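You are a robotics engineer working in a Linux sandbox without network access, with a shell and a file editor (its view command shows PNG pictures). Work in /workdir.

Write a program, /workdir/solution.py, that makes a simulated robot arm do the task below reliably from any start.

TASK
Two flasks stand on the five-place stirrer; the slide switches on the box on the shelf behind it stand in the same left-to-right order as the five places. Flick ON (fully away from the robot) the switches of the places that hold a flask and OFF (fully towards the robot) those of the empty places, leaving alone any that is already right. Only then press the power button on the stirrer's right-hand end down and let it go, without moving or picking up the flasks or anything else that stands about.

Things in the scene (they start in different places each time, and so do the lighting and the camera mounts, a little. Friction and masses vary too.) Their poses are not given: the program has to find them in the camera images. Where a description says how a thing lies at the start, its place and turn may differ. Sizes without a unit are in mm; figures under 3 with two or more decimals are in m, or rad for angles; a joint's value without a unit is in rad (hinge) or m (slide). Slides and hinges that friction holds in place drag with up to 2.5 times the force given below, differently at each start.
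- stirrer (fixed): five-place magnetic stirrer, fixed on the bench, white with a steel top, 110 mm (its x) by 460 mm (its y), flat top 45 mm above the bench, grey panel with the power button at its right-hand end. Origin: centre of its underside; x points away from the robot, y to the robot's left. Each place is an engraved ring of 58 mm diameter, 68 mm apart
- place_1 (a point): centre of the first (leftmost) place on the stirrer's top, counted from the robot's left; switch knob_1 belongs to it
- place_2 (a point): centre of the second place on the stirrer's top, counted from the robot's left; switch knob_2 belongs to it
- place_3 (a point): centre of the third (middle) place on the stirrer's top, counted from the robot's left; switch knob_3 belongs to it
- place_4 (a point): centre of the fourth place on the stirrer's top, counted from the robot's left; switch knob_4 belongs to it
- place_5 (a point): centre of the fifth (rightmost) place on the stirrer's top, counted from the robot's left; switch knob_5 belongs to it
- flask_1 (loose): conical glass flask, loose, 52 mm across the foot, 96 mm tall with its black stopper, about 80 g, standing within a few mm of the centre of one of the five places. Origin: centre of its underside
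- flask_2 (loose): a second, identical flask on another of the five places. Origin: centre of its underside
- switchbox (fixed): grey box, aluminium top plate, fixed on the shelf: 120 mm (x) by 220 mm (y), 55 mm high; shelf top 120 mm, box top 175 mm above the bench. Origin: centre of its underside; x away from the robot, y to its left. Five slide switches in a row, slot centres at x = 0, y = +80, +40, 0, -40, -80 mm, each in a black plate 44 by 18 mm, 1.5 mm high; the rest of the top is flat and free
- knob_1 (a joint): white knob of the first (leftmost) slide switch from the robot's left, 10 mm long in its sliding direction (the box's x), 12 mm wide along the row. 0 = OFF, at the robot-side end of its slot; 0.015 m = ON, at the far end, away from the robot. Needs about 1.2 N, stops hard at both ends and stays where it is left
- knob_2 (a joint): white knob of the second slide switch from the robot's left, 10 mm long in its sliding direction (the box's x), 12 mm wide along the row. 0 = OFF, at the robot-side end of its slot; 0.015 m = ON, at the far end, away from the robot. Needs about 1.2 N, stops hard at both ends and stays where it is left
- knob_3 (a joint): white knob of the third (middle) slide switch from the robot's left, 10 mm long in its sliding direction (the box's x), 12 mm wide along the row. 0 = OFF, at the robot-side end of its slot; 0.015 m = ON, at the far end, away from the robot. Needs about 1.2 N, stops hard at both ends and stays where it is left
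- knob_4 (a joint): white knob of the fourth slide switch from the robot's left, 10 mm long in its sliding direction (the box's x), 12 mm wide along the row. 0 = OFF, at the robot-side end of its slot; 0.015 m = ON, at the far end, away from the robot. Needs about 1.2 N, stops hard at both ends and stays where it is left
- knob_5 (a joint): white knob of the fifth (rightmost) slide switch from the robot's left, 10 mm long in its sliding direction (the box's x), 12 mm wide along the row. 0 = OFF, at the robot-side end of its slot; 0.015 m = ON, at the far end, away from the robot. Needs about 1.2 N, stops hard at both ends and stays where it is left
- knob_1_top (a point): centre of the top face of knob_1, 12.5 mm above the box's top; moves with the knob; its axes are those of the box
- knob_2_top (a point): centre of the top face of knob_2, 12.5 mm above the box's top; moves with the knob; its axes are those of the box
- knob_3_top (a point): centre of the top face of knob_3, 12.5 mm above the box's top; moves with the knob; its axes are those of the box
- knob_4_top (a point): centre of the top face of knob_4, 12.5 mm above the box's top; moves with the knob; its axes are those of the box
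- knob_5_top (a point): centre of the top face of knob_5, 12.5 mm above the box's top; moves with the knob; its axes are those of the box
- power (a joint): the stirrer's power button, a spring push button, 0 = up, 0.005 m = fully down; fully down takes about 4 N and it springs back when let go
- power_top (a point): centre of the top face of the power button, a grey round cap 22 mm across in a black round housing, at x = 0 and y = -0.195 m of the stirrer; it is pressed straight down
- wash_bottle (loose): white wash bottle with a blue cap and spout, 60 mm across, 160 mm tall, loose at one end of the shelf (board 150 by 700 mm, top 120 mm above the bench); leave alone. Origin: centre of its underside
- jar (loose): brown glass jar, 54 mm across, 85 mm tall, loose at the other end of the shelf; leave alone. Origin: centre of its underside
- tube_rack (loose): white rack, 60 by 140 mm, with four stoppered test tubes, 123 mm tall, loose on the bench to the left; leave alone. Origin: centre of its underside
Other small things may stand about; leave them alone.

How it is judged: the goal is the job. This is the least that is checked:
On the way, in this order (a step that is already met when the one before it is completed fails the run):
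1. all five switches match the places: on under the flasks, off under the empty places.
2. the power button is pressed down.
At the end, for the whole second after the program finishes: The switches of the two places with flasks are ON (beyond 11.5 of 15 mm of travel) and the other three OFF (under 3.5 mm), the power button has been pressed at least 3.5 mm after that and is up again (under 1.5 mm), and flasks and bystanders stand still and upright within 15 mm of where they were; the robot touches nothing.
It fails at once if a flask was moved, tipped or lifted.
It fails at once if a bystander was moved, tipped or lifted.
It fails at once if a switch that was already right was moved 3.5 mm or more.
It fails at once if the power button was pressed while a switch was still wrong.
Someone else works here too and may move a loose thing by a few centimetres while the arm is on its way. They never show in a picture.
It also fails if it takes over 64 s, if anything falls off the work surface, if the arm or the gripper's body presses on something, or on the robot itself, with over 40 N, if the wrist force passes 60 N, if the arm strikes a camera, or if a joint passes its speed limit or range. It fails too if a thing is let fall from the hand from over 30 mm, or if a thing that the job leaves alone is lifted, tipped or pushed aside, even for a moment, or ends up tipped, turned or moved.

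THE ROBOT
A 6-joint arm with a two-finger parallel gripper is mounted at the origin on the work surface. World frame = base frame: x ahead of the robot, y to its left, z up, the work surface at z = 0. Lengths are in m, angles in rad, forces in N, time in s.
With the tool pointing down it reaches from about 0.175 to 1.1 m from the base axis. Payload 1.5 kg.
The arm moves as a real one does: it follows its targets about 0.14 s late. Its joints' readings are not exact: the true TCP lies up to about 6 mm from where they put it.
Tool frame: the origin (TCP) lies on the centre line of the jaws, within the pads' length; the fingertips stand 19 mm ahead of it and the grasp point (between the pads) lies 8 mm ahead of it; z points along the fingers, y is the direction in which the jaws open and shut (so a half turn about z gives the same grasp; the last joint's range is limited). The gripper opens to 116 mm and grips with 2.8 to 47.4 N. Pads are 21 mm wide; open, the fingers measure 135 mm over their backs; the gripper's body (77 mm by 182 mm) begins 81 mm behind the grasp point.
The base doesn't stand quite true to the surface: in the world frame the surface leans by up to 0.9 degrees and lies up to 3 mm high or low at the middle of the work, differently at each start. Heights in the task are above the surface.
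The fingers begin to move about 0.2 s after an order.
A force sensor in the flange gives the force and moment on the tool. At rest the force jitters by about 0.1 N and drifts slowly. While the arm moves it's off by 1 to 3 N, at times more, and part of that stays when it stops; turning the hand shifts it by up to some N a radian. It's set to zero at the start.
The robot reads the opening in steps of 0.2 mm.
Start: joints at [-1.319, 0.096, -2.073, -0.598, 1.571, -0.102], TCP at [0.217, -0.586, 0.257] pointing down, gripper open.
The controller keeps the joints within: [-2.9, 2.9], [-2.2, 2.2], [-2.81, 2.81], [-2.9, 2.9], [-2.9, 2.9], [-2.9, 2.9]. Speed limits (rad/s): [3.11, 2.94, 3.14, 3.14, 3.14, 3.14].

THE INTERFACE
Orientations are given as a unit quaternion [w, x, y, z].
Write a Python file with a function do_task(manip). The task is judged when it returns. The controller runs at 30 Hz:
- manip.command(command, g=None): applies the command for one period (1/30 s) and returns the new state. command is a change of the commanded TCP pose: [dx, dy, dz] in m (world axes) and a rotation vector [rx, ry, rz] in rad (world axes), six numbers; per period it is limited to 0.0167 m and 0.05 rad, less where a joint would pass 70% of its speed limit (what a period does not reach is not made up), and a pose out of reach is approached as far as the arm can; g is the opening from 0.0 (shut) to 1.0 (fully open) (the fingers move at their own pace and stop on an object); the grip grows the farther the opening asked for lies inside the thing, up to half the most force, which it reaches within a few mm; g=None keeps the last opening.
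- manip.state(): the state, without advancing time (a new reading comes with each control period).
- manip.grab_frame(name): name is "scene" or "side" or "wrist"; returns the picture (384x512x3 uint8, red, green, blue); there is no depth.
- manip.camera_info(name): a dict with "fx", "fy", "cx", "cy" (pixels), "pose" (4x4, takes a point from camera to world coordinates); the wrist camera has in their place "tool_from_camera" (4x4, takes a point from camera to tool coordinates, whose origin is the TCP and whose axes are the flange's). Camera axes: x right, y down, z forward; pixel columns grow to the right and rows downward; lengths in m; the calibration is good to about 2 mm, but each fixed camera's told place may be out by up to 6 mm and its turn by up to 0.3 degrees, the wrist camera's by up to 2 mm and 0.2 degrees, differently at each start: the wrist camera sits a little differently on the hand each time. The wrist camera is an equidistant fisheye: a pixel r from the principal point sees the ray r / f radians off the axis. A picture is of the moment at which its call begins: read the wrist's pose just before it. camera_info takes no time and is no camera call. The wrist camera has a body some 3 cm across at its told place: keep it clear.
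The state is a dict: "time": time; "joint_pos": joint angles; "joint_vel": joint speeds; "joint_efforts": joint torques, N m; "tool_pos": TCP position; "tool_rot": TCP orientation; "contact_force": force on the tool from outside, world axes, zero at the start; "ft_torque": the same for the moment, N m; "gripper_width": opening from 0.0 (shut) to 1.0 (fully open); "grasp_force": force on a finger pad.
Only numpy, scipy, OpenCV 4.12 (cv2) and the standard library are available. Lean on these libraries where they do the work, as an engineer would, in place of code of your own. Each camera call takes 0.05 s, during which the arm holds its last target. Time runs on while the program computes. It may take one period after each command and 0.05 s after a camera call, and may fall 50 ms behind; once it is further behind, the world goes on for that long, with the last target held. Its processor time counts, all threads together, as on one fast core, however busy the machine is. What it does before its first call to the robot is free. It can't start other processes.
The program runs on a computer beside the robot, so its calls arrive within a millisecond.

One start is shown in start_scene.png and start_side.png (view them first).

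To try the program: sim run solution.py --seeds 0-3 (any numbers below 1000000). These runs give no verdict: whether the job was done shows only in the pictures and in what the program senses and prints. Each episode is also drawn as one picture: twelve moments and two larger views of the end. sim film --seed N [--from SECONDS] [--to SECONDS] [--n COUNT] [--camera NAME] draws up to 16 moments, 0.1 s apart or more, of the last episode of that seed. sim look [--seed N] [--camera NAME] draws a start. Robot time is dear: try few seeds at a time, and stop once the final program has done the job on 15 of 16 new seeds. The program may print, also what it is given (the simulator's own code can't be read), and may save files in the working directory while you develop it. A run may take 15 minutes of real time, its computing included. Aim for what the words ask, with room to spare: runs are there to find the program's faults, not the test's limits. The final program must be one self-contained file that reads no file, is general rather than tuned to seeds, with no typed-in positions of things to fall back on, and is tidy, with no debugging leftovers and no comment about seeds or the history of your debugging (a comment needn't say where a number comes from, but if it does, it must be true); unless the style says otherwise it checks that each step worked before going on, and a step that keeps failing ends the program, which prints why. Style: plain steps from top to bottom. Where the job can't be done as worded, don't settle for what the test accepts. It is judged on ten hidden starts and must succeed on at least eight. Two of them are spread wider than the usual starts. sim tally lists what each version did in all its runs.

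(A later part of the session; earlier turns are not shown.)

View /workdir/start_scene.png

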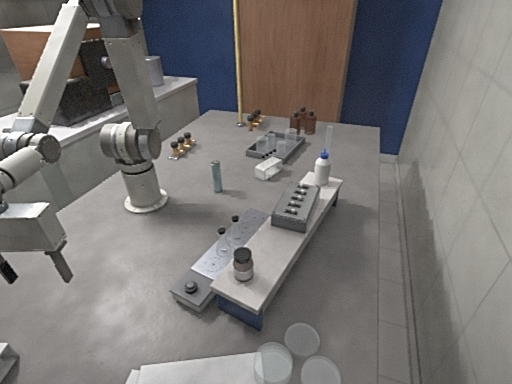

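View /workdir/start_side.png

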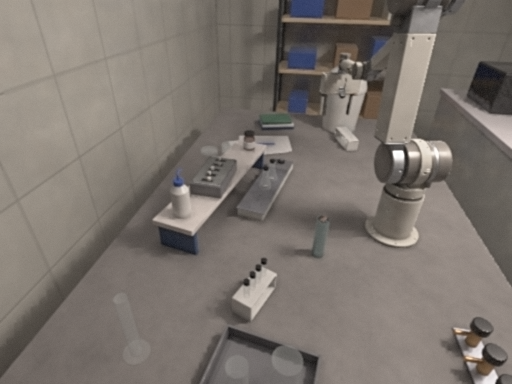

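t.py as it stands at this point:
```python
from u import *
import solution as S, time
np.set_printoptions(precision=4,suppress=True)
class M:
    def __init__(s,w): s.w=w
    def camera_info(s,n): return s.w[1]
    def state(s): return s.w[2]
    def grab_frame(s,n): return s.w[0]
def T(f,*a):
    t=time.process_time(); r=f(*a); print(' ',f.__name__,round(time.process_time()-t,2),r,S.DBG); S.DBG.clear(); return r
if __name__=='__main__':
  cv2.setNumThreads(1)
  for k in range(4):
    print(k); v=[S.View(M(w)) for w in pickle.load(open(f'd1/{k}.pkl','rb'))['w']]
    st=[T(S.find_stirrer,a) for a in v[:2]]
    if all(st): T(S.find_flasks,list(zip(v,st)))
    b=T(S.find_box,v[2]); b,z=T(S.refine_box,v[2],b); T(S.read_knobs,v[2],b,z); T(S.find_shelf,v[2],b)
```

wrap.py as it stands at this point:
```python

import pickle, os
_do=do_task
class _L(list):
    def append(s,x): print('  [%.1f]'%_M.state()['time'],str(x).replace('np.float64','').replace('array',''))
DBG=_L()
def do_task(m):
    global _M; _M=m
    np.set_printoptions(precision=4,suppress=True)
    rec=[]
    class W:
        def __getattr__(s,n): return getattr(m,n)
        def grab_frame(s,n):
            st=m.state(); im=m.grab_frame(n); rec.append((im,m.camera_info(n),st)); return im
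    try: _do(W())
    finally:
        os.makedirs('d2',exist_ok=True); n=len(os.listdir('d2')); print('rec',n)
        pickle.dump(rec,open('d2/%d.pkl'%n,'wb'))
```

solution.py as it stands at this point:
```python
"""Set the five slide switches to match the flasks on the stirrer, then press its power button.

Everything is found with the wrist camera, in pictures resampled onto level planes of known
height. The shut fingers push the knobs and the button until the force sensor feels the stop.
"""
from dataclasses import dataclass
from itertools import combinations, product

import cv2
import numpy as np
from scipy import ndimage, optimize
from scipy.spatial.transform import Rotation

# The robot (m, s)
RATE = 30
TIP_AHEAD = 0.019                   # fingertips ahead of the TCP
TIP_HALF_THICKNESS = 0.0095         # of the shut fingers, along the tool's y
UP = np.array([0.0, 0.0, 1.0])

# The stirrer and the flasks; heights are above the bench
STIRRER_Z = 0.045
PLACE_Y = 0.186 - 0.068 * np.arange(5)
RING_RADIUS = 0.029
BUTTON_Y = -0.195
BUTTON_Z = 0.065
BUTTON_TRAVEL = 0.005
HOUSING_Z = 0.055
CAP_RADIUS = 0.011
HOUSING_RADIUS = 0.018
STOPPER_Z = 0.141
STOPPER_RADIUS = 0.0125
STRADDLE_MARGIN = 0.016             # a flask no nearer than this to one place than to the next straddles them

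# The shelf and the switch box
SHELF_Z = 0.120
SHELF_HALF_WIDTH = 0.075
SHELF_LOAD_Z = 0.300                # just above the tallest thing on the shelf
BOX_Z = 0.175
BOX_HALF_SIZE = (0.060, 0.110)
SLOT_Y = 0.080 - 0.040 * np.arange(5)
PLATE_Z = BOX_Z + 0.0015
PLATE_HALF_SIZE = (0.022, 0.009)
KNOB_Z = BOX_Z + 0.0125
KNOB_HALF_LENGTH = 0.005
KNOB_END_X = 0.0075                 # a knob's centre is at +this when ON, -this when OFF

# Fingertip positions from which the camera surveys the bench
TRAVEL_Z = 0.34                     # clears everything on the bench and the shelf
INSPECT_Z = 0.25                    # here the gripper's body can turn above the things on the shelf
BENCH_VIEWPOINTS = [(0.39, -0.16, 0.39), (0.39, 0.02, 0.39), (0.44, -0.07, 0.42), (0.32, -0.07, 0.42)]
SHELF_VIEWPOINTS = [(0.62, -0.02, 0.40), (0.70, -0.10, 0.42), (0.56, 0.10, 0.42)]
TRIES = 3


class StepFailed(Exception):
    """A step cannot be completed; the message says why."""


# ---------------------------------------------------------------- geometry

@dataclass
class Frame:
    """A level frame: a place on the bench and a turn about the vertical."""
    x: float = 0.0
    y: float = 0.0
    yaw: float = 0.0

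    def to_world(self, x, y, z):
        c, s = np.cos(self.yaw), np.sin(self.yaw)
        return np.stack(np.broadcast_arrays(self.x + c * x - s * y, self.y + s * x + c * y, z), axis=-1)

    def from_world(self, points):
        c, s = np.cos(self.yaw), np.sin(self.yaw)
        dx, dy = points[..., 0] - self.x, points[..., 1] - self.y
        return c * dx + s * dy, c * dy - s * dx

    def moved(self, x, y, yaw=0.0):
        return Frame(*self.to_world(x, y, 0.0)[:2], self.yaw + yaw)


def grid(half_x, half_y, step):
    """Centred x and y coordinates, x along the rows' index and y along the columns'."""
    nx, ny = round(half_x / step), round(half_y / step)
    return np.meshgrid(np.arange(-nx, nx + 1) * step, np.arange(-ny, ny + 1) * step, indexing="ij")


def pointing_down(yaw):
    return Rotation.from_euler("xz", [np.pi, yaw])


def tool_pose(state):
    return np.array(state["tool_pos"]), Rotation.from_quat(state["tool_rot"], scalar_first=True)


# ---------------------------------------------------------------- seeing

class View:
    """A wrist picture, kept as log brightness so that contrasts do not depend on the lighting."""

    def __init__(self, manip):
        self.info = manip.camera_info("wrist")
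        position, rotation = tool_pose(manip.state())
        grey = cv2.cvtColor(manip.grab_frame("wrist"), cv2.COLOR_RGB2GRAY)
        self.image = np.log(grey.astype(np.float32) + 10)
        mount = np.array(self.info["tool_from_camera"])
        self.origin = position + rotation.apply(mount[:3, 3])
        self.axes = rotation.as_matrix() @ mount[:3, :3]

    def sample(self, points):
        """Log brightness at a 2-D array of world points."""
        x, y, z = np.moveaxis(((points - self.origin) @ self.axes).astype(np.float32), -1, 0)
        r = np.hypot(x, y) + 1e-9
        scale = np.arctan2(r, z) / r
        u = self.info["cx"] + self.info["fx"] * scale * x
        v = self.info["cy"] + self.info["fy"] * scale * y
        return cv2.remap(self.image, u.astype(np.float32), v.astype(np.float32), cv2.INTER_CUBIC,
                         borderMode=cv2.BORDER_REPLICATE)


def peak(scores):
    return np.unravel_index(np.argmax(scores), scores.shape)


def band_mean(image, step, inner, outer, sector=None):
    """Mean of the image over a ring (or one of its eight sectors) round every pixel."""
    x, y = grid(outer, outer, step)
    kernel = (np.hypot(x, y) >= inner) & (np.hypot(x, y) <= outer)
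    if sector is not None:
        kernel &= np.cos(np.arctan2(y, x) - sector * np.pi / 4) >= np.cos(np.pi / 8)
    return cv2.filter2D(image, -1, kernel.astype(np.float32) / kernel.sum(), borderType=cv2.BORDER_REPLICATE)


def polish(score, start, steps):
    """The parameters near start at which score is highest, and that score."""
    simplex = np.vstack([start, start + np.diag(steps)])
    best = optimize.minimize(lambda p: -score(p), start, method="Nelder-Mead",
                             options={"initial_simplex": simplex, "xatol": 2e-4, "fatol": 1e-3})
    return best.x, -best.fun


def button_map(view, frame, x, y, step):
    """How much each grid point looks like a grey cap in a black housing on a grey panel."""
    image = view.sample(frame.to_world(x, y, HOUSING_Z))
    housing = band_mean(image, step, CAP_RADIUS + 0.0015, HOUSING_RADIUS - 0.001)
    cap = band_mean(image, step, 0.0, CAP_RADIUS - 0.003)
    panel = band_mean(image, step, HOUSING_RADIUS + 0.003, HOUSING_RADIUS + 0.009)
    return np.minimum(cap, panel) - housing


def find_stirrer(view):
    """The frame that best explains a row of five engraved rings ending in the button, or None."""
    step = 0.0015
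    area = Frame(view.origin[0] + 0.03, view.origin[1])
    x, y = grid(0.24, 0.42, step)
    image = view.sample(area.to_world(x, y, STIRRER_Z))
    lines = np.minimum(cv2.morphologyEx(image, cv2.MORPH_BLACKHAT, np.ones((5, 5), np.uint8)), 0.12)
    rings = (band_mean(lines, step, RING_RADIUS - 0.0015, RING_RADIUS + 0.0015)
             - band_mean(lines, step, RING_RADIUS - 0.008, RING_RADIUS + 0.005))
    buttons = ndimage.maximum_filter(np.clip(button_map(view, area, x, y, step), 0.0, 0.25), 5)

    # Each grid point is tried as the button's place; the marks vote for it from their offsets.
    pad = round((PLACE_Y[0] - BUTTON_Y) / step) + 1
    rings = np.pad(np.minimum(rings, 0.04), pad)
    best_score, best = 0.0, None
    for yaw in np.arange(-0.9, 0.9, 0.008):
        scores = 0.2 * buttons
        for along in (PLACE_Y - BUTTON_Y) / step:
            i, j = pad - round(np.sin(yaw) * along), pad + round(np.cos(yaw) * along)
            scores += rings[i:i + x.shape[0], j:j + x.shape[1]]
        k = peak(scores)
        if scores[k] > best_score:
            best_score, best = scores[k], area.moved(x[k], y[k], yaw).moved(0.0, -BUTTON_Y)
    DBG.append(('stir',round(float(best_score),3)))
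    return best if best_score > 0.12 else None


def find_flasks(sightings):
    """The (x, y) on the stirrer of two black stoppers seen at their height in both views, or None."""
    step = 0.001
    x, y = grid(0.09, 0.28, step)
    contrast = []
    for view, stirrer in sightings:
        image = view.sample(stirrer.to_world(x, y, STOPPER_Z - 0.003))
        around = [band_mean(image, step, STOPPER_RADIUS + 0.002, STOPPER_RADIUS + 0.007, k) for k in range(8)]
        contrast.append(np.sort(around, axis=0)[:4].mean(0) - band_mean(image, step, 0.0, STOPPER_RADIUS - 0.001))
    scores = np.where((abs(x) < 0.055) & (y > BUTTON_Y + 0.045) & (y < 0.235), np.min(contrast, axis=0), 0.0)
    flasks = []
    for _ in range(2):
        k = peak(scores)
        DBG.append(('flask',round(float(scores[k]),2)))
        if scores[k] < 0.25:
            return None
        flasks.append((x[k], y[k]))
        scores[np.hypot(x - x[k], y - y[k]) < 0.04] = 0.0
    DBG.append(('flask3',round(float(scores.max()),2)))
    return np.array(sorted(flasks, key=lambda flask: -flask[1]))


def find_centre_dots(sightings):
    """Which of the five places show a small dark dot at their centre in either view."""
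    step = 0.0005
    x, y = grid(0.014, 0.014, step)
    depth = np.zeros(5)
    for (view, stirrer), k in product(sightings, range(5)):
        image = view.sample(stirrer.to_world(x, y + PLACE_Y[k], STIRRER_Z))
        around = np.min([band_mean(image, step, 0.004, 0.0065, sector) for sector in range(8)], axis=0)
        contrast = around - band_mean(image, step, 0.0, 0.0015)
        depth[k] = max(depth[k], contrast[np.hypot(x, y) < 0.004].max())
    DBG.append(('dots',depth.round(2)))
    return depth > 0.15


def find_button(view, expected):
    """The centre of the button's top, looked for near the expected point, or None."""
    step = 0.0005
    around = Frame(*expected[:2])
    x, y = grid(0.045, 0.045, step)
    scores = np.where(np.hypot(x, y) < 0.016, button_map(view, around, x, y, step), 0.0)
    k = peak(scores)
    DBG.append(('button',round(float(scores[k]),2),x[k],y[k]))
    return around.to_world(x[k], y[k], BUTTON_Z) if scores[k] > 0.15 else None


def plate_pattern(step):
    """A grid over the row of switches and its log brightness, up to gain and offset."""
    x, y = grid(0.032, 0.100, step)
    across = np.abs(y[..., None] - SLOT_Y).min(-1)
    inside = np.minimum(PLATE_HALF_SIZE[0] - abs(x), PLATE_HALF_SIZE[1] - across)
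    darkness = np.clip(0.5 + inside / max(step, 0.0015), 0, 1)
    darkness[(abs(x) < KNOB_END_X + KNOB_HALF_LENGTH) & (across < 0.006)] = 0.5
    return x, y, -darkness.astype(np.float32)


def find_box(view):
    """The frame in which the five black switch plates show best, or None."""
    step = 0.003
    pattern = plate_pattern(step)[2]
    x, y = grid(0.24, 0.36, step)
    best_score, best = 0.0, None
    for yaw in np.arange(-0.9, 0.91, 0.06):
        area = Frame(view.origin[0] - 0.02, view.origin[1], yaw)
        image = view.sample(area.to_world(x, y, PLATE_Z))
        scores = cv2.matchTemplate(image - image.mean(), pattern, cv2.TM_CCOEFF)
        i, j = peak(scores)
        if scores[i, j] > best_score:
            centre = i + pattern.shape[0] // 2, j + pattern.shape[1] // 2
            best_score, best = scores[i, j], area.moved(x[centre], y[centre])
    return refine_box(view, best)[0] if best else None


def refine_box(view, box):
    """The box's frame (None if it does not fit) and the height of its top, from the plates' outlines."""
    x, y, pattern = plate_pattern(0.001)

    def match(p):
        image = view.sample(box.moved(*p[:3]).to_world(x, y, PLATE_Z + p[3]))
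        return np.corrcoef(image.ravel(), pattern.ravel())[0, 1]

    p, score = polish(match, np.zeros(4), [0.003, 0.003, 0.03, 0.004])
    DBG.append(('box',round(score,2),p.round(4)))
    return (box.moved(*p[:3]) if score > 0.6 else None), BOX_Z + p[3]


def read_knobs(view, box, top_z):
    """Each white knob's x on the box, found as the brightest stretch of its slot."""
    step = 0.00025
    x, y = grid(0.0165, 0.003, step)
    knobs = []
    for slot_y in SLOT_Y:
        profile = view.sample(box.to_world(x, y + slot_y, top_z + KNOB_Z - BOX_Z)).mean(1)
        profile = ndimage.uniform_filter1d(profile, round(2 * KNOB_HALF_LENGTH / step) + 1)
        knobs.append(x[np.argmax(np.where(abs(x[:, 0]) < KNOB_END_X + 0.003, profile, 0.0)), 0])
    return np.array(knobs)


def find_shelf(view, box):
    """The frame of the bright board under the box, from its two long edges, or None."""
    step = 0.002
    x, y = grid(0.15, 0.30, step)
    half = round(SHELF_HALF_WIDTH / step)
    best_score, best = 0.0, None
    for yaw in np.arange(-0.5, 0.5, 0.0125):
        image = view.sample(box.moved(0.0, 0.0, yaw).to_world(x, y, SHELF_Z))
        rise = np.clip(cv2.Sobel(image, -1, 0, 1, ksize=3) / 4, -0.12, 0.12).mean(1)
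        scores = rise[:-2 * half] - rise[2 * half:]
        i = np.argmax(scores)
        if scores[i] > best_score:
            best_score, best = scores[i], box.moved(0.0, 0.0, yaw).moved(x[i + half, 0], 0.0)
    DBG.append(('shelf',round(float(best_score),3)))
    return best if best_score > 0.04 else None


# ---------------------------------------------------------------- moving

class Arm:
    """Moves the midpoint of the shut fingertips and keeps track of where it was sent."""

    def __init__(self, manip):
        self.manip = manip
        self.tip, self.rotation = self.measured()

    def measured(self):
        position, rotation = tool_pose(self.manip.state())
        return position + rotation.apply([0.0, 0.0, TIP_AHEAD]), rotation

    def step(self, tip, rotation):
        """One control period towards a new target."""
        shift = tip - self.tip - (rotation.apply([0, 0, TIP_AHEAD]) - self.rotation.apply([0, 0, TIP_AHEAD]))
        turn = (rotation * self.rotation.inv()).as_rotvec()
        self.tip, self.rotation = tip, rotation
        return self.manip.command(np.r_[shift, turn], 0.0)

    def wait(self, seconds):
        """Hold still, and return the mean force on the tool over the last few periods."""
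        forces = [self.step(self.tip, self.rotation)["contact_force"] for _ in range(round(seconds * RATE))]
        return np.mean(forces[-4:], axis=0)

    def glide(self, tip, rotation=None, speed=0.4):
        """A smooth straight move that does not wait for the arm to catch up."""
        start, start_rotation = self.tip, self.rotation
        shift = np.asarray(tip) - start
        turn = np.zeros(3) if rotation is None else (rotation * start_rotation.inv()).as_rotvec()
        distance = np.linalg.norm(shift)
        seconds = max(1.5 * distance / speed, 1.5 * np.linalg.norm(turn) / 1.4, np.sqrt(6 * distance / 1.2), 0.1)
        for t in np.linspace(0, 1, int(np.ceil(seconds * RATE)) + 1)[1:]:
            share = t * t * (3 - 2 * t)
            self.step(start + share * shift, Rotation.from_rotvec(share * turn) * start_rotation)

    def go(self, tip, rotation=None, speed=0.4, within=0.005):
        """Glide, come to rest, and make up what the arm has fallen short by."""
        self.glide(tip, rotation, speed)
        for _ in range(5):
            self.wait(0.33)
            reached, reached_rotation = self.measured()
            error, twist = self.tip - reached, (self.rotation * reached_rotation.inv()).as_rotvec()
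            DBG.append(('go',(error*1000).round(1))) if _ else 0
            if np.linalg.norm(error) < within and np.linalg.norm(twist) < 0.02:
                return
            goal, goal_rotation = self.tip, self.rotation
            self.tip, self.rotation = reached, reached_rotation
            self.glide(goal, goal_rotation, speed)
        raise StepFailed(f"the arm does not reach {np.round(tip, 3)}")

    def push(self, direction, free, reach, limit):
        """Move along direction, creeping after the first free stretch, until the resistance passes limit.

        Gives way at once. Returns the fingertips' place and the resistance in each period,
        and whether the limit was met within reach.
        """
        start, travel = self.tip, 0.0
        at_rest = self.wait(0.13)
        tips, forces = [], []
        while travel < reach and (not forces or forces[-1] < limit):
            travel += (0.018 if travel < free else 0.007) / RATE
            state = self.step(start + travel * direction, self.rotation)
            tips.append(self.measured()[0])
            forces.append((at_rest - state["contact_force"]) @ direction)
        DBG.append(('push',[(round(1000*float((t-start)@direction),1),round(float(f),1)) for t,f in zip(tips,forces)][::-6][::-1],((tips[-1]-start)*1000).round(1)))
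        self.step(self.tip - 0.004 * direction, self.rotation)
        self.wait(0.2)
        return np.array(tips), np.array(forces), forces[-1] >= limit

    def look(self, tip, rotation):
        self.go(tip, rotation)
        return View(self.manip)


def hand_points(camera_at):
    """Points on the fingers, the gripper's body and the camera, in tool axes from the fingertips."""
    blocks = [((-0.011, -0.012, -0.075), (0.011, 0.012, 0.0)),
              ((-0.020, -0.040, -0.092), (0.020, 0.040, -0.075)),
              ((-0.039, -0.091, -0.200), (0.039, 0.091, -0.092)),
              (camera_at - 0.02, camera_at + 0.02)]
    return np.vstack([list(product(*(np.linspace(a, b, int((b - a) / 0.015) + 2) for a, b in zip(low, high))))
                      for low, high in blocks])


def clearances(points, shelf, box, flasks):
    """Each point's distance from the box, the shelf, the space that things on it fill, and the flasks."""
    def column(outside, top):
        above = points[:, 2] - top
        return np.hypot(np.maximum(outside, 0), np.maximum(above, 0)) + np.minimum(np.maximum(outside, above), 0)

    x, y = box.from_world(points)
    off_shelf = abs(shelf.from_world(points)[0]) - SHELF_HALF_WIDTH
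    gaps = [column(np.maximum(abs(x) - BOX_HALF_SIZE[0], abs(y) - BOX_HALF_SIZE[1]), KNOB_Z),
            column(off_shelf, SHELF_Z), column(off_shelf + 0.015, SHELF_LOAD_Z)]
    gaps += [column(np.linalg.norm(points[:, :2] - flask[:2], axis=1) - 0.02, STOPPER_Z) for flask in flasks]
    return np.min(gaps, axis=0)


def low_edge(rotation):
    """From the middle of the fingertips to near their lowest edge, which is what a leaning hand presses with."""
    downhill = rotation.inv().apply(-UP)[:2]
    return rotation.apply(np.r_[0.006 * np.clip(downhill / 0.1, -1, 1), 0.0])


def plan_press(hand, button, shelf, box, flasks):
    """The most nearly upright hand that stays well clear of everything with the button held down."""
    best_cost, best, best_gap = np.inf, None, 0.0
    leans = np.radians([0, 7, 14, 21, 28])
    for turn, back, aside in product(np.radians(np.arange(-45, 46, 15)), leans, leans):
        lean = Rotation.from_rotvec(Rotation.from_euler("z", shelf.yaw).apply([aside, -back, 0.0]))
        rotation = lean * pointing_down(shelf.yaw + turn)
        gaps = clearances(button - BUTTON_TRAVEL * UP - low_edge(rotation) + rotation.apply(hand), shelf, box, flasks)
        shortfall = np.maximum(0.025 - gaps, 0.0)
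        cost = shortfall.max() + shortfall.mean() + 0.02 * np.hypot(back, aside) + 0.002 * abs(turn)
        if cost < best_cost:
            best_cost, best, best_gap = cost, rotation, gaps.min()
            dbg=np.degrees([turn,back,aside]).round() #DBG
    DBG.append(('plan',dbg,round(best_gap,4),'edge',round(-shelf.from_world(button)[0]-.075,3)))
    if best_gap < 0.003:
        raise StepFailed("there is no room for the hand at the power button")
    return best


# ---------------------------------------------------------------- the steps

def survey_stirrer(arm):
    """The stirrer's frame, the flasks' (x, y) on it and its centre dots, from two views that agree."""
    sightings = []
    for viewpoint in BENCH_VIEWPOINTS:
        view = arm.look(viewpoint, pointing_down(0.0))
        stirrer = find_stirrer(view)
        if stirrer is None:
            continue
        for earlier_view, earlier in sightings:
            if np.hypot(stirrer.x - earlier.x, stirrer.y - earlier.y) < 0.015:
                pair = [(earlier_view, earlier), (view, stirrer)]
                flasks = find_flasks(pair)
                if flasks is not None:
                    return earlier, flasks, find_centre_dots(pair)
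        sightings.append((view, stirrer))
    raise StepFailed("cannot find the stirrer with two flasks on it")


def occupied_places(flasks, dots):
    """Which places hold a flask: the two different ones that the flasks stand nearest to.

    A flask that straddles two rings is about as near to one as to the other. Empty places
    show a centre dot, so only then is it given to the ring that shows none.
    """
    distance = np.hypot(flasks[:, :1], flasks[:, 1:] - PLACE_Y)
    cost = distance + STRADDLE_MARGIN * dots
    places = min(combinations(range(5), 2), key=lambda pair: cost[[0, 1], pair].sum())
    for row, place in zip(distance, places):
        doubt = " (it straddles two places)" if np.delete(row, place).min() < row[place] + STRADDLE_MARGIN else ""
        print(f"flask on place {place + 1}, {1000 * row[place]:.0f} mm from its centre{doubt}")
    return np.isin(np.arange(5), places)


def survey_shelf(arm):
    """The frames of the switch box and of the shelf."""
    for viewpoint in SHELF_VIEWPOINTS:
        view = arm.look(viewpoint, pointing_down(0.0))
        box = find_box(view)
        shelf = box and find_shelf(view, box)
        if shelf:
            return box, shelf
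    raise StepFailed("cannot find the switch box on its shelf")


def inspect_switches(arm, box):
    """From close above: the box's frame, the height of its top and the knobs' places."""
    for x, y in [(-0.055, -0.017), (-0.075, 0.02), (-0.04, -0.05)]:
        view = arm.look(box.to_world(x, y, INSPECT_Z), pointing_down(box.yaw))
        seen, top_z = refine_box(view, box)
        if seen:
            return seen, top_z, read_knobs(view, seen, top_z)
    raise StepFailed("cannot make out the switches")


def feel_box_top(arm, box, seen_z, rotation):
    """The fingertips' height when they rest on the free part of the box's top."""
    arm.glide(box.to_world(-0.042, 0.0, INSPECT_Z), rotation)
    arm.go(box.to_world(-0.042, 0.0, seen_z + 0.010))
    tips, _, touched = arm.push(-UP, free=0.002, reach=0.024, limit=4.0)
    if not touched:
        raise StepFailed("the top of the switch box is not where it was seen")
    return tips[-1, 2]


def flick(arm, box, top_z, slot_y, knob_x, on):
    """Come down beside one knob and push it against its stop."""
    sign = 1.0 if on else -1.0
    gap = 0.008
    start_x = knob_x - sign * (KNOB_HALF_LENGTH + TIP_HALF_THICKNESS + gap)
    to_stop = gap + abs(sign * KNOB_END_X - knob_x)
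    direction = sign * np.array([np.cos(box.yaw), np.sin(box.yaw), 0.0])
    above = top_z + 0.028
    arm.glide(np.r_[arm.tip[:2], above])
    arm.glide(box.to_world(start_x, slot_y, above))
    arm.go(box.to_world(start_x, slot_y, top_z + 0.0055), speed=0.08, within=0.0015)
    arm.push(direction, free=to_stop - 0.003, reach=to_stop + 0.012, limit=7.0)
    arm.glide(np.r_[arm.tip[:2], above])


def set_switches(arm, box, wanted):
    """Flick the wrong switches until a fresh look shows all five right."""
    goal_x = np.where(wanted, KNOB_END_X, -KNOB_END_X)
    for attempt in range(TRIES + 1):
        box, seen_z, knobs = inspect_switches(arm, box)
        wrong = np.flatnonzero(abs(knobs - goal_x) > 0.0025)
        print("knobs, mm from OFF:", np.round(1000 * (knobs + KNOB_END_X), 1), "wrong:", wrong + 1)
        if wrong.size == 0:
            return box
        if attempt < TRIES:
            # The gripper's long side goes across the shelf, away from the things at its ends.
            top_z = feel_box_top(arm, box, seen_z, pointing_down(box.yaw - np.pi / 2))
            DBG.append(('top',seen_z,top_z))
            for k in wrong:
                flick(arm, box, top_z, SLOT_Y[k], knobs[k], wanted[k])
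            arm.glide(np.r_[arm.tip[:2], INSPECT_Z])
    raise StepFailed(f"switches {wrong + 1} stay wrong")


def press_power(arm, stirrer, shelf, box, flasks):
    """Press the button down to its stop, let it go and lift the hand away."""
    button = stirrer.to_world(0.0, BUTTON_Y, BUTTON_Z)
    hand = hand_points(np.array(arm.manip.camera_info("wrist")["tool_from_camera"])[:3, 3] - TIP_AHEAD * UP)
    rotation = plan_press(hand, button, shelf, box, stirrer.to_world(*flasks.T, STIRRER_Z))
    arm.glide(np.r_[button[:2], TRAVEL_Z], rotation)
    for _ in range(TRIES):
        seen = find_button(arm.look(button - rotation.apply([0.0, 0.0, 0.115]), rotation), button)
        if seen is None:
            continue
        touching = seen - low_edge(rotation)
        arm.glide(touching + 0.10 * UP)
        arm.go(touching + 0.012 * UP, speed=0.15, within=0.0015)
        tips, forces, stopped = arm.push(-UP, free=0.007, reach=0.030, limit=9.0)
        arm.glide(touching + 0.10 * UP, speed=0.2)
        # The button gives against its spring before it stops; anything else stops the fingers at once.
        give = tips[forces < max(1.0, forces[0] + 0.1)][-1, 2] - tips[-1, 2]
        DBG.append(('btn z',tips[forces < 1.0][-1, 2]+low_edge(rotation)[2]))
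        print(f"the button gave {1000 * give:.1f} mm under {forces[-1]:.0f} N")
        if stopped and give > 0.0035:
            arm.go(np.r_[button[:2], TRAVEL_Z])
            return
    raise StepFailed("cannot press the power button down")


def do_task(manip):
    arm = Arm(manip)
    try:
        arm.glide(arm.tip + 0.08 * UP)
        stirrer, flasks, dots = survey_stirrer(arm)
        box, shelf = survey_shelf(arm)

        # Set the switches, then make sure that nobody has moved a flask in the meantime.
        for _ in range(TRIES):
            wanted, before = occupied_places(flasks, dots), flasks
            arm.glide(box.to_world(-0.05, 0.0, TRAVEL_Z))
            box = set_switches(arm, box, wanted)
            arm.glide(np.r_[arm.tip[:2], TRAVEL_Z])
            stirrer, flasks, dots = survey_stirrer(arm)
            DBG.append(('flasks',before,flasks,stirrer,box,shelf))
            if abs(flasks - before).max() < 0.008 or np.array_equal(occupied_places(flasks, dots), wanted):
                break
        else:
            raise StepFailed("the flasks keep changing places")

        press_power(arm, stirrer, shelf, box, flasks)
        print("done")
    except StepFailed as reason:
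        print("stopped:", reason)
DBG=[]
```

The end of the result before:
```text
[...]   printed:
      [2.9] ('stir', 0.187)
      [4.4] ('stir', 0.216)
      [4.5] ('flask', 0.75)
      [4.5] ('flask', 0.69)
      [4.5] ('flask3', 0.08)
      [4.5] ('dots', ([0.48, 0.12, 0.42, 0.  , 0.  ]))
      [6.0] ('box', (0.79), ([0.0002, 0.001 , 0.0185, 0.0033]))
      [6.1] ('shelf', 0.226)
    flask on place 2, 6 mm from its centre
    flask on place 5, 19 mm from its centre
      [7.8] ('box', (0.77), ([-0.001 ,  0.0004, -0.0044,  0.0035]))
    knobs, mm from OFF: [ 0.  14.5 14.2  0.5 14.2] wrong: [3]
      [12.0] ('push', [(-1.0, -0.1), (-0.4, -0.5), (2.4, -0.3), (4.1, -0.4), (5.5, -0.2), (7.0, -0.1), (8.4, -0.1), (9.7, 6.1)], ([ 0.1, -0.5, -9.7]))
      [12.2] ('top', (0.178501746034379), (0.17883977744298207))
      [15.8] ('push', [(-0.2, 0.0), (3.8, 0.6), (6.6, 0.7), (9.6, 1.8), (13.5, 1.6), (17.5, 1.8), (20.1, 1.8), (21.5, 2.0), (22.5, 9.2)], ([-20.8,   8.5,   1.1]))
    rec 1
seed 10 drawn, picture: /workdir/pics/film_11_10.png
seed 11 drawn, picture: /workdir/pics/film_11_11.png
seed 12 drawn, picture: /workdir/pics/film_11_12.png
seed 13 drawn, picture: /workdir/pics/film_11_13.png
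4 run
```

```bash
cd /workdir; cat > t2.py <<'E'
from t import *
import sys
o=[]
for k in sys.argv[1:]:
    w=pickle.load(open(f'd2/{k}.pkl','rb')); row=[]
    for a in w[:2]:
        v=S.View(M(a)); st=S.find_stirrer(v); x,y=S.grid(.08,.27,.0007)
        row.append(cv2.remap(a[0][...,::-1],*proj(a,st.to_world(-x,-y,.045)),cv2.INTER_CUBIC))
    o.append(np.hstack(row))
cv2.imwrite('pics/o.png',np.clip((np.vstack(o)-50.)*1.6,0,255).astype('u1'))
E
python3 t2.py 2 4 3 1; sim film --seed 13 --from 15.6 --to 16.4 --n 8 --camera wrist
```

View /workdir/pics/o.png

View /workdir/pics/part_3_13.png

```text
picture: /workdir/pics/part_3_13.png
```

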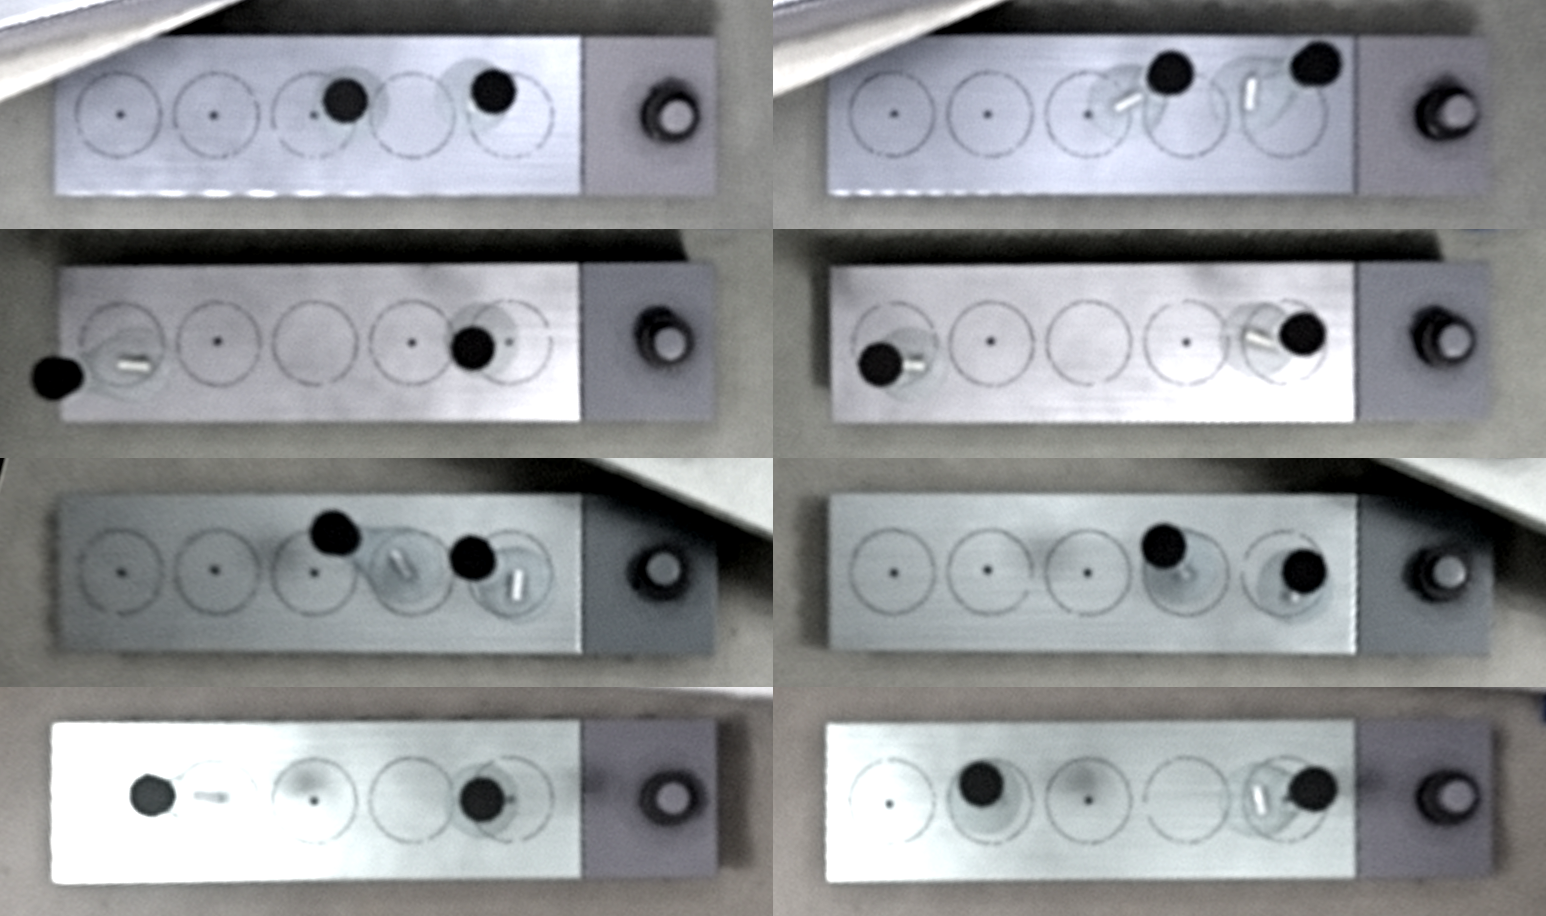

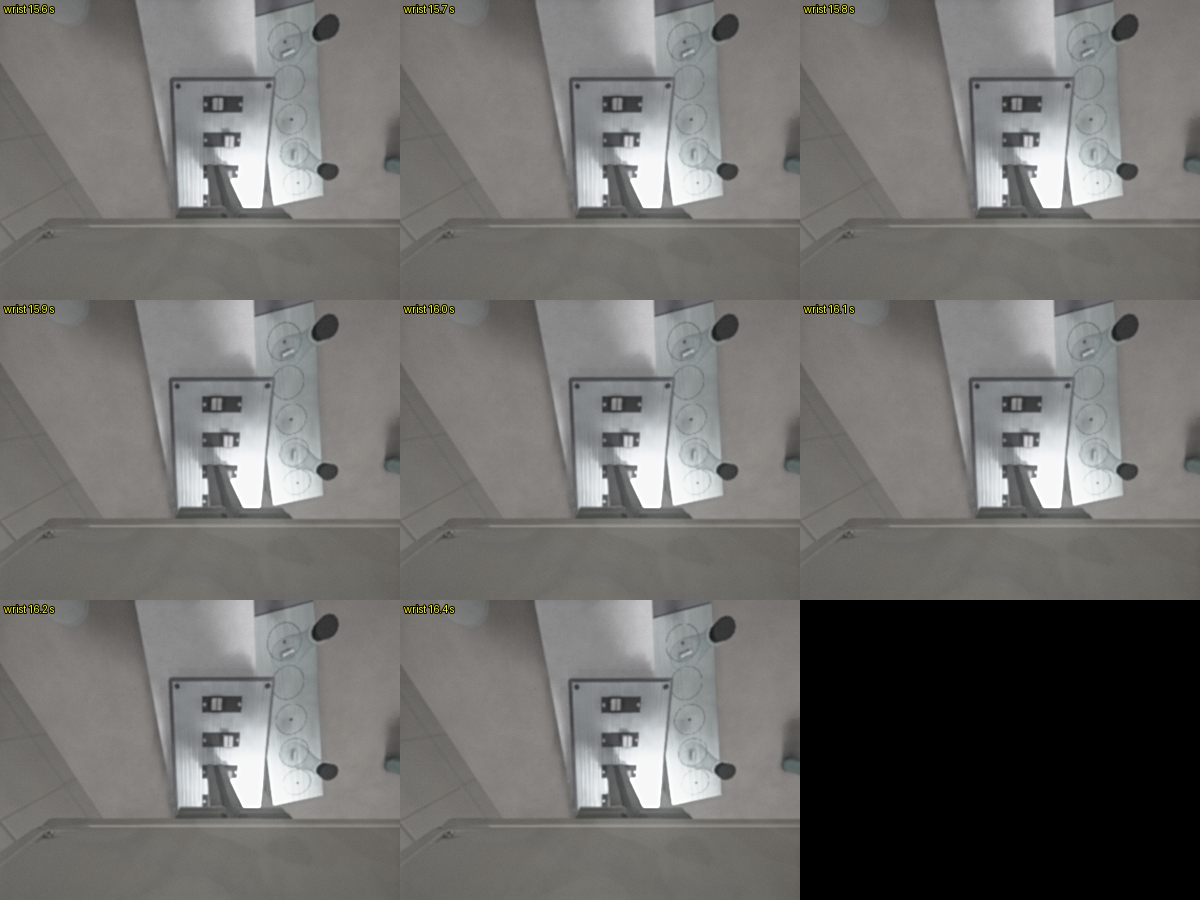

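```bash
cd /workdir; cat > ed.py <<'E'
s=open('solution.py').read()
def rep(a,b):
    global s
    assert s.count(a)==1,(s.count(a),a); s=s.replace(a,b)
def between(a,b,new):
    global s
    i=s.index(a); j=s.index(b,i) if b else len(s); s=s[:i]+new+s[j:]
def save(): open('solution.py','w').write(s)
E
python3 - <<'E'
from ed import *
between("def find_centre_dots","def find_button","")
rep("STRADDLE_MARGIN = 0.016             # a flask no nearer than this to one place than to the next straddles them\n","")
rep('''The stirrer's frame, the flasks' (x, y) on it and its centre dots, from two views that agree.''',"The stirrer's frame and the flasks' (x, y) on it, from two views that agree.")
rep('''                pair = [(earlier_view, earlier), (view, stirrer)]
                flasks = find_flasks(pair)''','''                flasks = find_flasks([(earlier_view, earlier), (view, stirrer)])''')
rep("flasks, find_centre_dots(pair)","flasks")
between("def occupied_places","def survey_shelf",'''def occupied_places(flasks):
    """Which places hold a flask: the two different ones that the flasks stand nearest to."""
    distance = np.hypot(flasks[:, :1], flasks[:, 1:] - PLACE_Y)
    places = min(combinations(range(5), 2), key=lambda pair: distance[[0, 1], pair].sum())
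    for row, place in zip(distance, places):
        print(f"flask on place {place + 1}: {1000 * row[place]:.0f} mm from its centre, "
              f"{1000 * np.delete(row, place).min():.0f} mm from the next")
    return np.isin(np.arange(5), places)


''')
import ed
ed.s=ed.s.replace("flasks, dots","flasks")
rep('''        self.step(self.tip - 0.004 * direction, self.rotation)
        self.wait(0.2)
        return np.array(tips), np.array(forces), forces[-1] >= limit
''','''        self.back_off(direction, tips[-1])
        return np.array(tips), np.array(forces), forces[-1] >= limit

    def back_off(self, direction, contact):
        """Retreat from a contact until the fingers have really left it; sticking joints can lag by some mm."""
        self.step(self.tip - 0.005 * direction, self.rotation)
        for period in range(RATE):
            self.step(self.tip - (0.001 if period < 5 else 0.0) * direction, self.rotation)
            if (contact - self.measured()[0]) @ direction > 0.005:
                return
        raise StepFailed("the fingers do not come away from what they pushed")
''')
rep("BUTTON_Z = 0.065","BUTTON_Z = 0.067")
save()
w=open('wrap.py').read()
w=w.replace("    rec=[]\n","    rec=[]; tr=[]\n").replace("        def grab_frame","""        def command(s,c,g=None):
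            st=m.command(c,g); tr.append(np.r_[st['time'],st['tool_pos'],st['contact_force'],c[:3]]); return st
        def grab_frame""").replace("        pickle.dump(rec","        np.save('tr_%d.npy'%n,np.array(tr))\n        pickle.dump(rec")
open('wrap.py','w').write(w)
E
cat solution.py wrap.py > dev.py; sim run dev.py --seeds 13 | cut -c1-420
python3 -c "
import numpy as np
np.set_printoptions(precision=1,suppress=True,linewidth=150)
t=np.load('tr_5.npy'); f=t[:,4:7]-t[300,4:7]; n=np.linalg.norm(f,axis=1)
for i in range(300,len(t)):
  if n[max(0,i-4):i+3].max()>7: print(round(t[i,0],2),t[i,1:4]*1000,f[i],t[i,7:]*1000)
"
```

```text
seed 13: ran (33.01 s, 0.81 s of it while the program computed)
  peaks (forces smoothed over 0.04 s; joint_speed as a share of its limit): {'wrist_N': 16.86, 'joint_speed': 0.44}
  printed:
      [2.9] ('stir', 0.187)
      [4.4] ('stir', 0.216)
      [4.5] ('flask', 0.75)
      [4.5] ('flask', 0.69)
      [4.5] ('flask3', 0.08)
      [6.0] ('box', (0.79), ([0.0002, 0.001 , 0.0185, 0.0033]))
      [6.1] ('shelf', 0.226)
    flask on place 2: 6 mm from its centre, 64 mm from the next
    flask on place 5: 19 mm from its centre, 49 mm from the next
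      [7.8] ('box', (0.77), ([-0.001 ,  0.0004, -0.0044,  0.0035]))
    knobs, mm from OFF: [ 0.  14.5 14.2  0.5 14.2] wrong: [3]
      [11.9] ('push', [(-1.0, 0.1), (-0.4, 0.0), (2.4, 0.1), (4.0, -0.2), (5.5, 0.1), (7.0, -0.1), (8.4, -0.2), (9.7, 5.6)], ([ 0.1, -0.4, -9.7]))
      [12.4] ('top', (0.178501746034379), (0.1788410497960868))
      [16.0] ('push', [(-0.2, 0.4), (3.8, 0.8), (6.6, 0.2), (9.5, 2.1), (13.5, 1.8), (17.4, 1.7), (20.1, 1.7), (21.4, 1.9), (22.5, 8.8)], ([-20.9,   8.3,   1. ]))
      [19.3] ('box', (0.76), ([-0.    ,  0.0001, -0.0004,  0.0036]))
    knobs, mm from OFF: [ 0.  14.5 -0.3  0.5 14.5] wrong: []
      [21.6] ('stir', 0.189)
      [23.0] ('stir', 0.223)
      [23.1] ('flask', 0.74)
      [23.1] ('flask', 0.68)
      [23.1] ('flask3', 0.07)
      [23.1] ('flasks', ([[ 0.004,  0.122],
           [ 0.001, -0.067]]), ([[ 0.004,  0.123],
           [-0.001, -0.067]]), Frame(x=(0.47540900998943064), y=(-0.08095195125515176), yaw=(-0.17999999999999938)), Frame(x=(0.6456681623102635), y=(-0.039466481542112304), yaw=(-0.4062277460531697)), Frame(x=(0.6522368659280376), y=(-0.04194881135642764), yaw=(-0.27651996812551577)))
      [23.1] ('plan', ([ 0., 14.,  7.]), (0.0246), 'edge', (0.066))
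      [25.7] ('button', 0.34, (-0.002), (0.0005))
      [27.8] ('go', ([ 0.8, -0.3,  0.7]))
      [29.4] ('push', [(0.8, 0.2), (3.1, 0.1), (7.1, -0.1), (9.1, 1.3), (10.3, 1.8), (11.8, 2.6), (13.2, 3.3), (14.3, 10.4)], ([ -0.6,   0.8, -14.3]))
      [30.4] ('btn z', (0.07051387146864554))
    the button gave 5.8 mm under 10 N
    done
    rec 5
seed 13 drawn, picture: /workdir/pics/film_12_13.png
1 run
11.92 [607.2 -23.3 198. ] [-0.1 -0.1 -0.1] [ 0.   0.  -0.2]
11.95 [607.2 -23.4 197.8] [-4.1  0.3  5.6] [ 0.   0.  -0.2]
11.98 [607.3 -23.4 197.8] [-11.2   1.7  13.7] [0. 0. 5.]
12.02 [607.3 -23.4 197.8] [-11.3   1.8  14.3] [0. 0. 1.]
12.05 [607.3 -23.4 197.8] [-11.    1.5  14. ] [0. 0. 1.]
12.08 [607.2 -23.4 197.8] [-4.9  0.8  5.3] [0. 0. 1.]
12.12 [607.2 -23.4 198. ] [ 0.3 -0.1  0. ] [0. 0. 1.]
12.15 [606.8 -23.3 198.2] [-0.5 -0.  -0.4] [0. 0. 1.]
12.18 [606.1 -23.2 198.3] [ 0.  -0.1  0. ] [0. 0. 0.]
12.22 [605.4 -23.1 198.8] [-0.4  0.4 -0.4] [0. 0. 0.]
15.92 [652.  -42.8 204.3] [ 0.7 -1.9  0.3] [-0.2  0.1  0. ]
15.95 [651.8 -42.7 204.3] [ 1.4 -2.4 -0. ] [-0.2  0.1  0. ]
15.98 [651.7 -42.7 204.4] [ 4.8 -3.5 -3.9] [-0.2  0.1  0. ]
16.02 [651.7 -42.7 204.4] [ 7.7 -3.8 -5.7] [-0.2  0.1  0. ]
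16.05 [651.7 -42.7 204.4] [ 8.7 -4.1 -6.7] [ 4.6 -2.   0. ]
16.08 [651.7 -42.7 204.4] [ 7.7 -4.1 -6.5] [ 0.9 -0.4  0. ]
16.12 [651.7 -42.7 204.4] [ 7.7 -4.2 -6.3] [ 0.9 -0.4  0. ]
16.15 [651.7 -42.7 204.4] [ 7.8 -3.9 -5.9] [ 0.9 -0.4  0. ]
16.18 [651.8 -42.7 204.3] [ 2.3 -3.  -1. ] [ 0.9 -0.4  0. ]
16.22 [652.2 -42.4 204.2] [-0.5  0.6 -0.9] [ 0.9 -0.4  0. ]
16.25 [652.9 -42.5 204.2] [-0.9 -0.2 -0.7] [0. 0. 0.]
16.28 [654.  -42.7 204.3] [-1.  -0.4 -1. ] [0. 0. 0.]
29.34 [ 439.8 -268.3   85.6] [-2.  -3.7  2.8] [ 0.   0.  -0.2]
29.38 [ 439.8 -268.3   85.4] [-2.8 -3.1  5. ] [ 0.   0.  -0.2]
29.41 [ 439.9 -268.3   85.3] [-4.3 -1.9  7.6] [ 0.   0.  -0.2]
29.44 [ 440.  -268.4   85.2] [-5.9 -1.   9.7] [ 0.   0.  -0.2]
29.48 [ 440.  -268.4   85. ] [-7.7 -0.1 12.2] [0. 0. 5.]
29.51 [ 440.  -268.4   85. ] [-7.8  0.2 12.5] [0. 0. 1.]
29.54 [ 440.  -268.4   85.2] [-7.4  0.2  9.3] [0. 0. 1.]
29.58 [ 440.  -268.4   85.5] [-4.6 -1.6  3.1] [0. 0. 1.]
29.61 [ 439.8 -268.3   86.1] [-2.3 -3.4  2.2] [0. 0. 1.]
29.64 [ 439.8 -268.3   86.9] [-1.9 -3.9  1.5] [0. 0. 1.]
29.68 [ 439.8 -268.2   88. ] [-1.7 -4.1  0.9] [0. 0. 0.]
```

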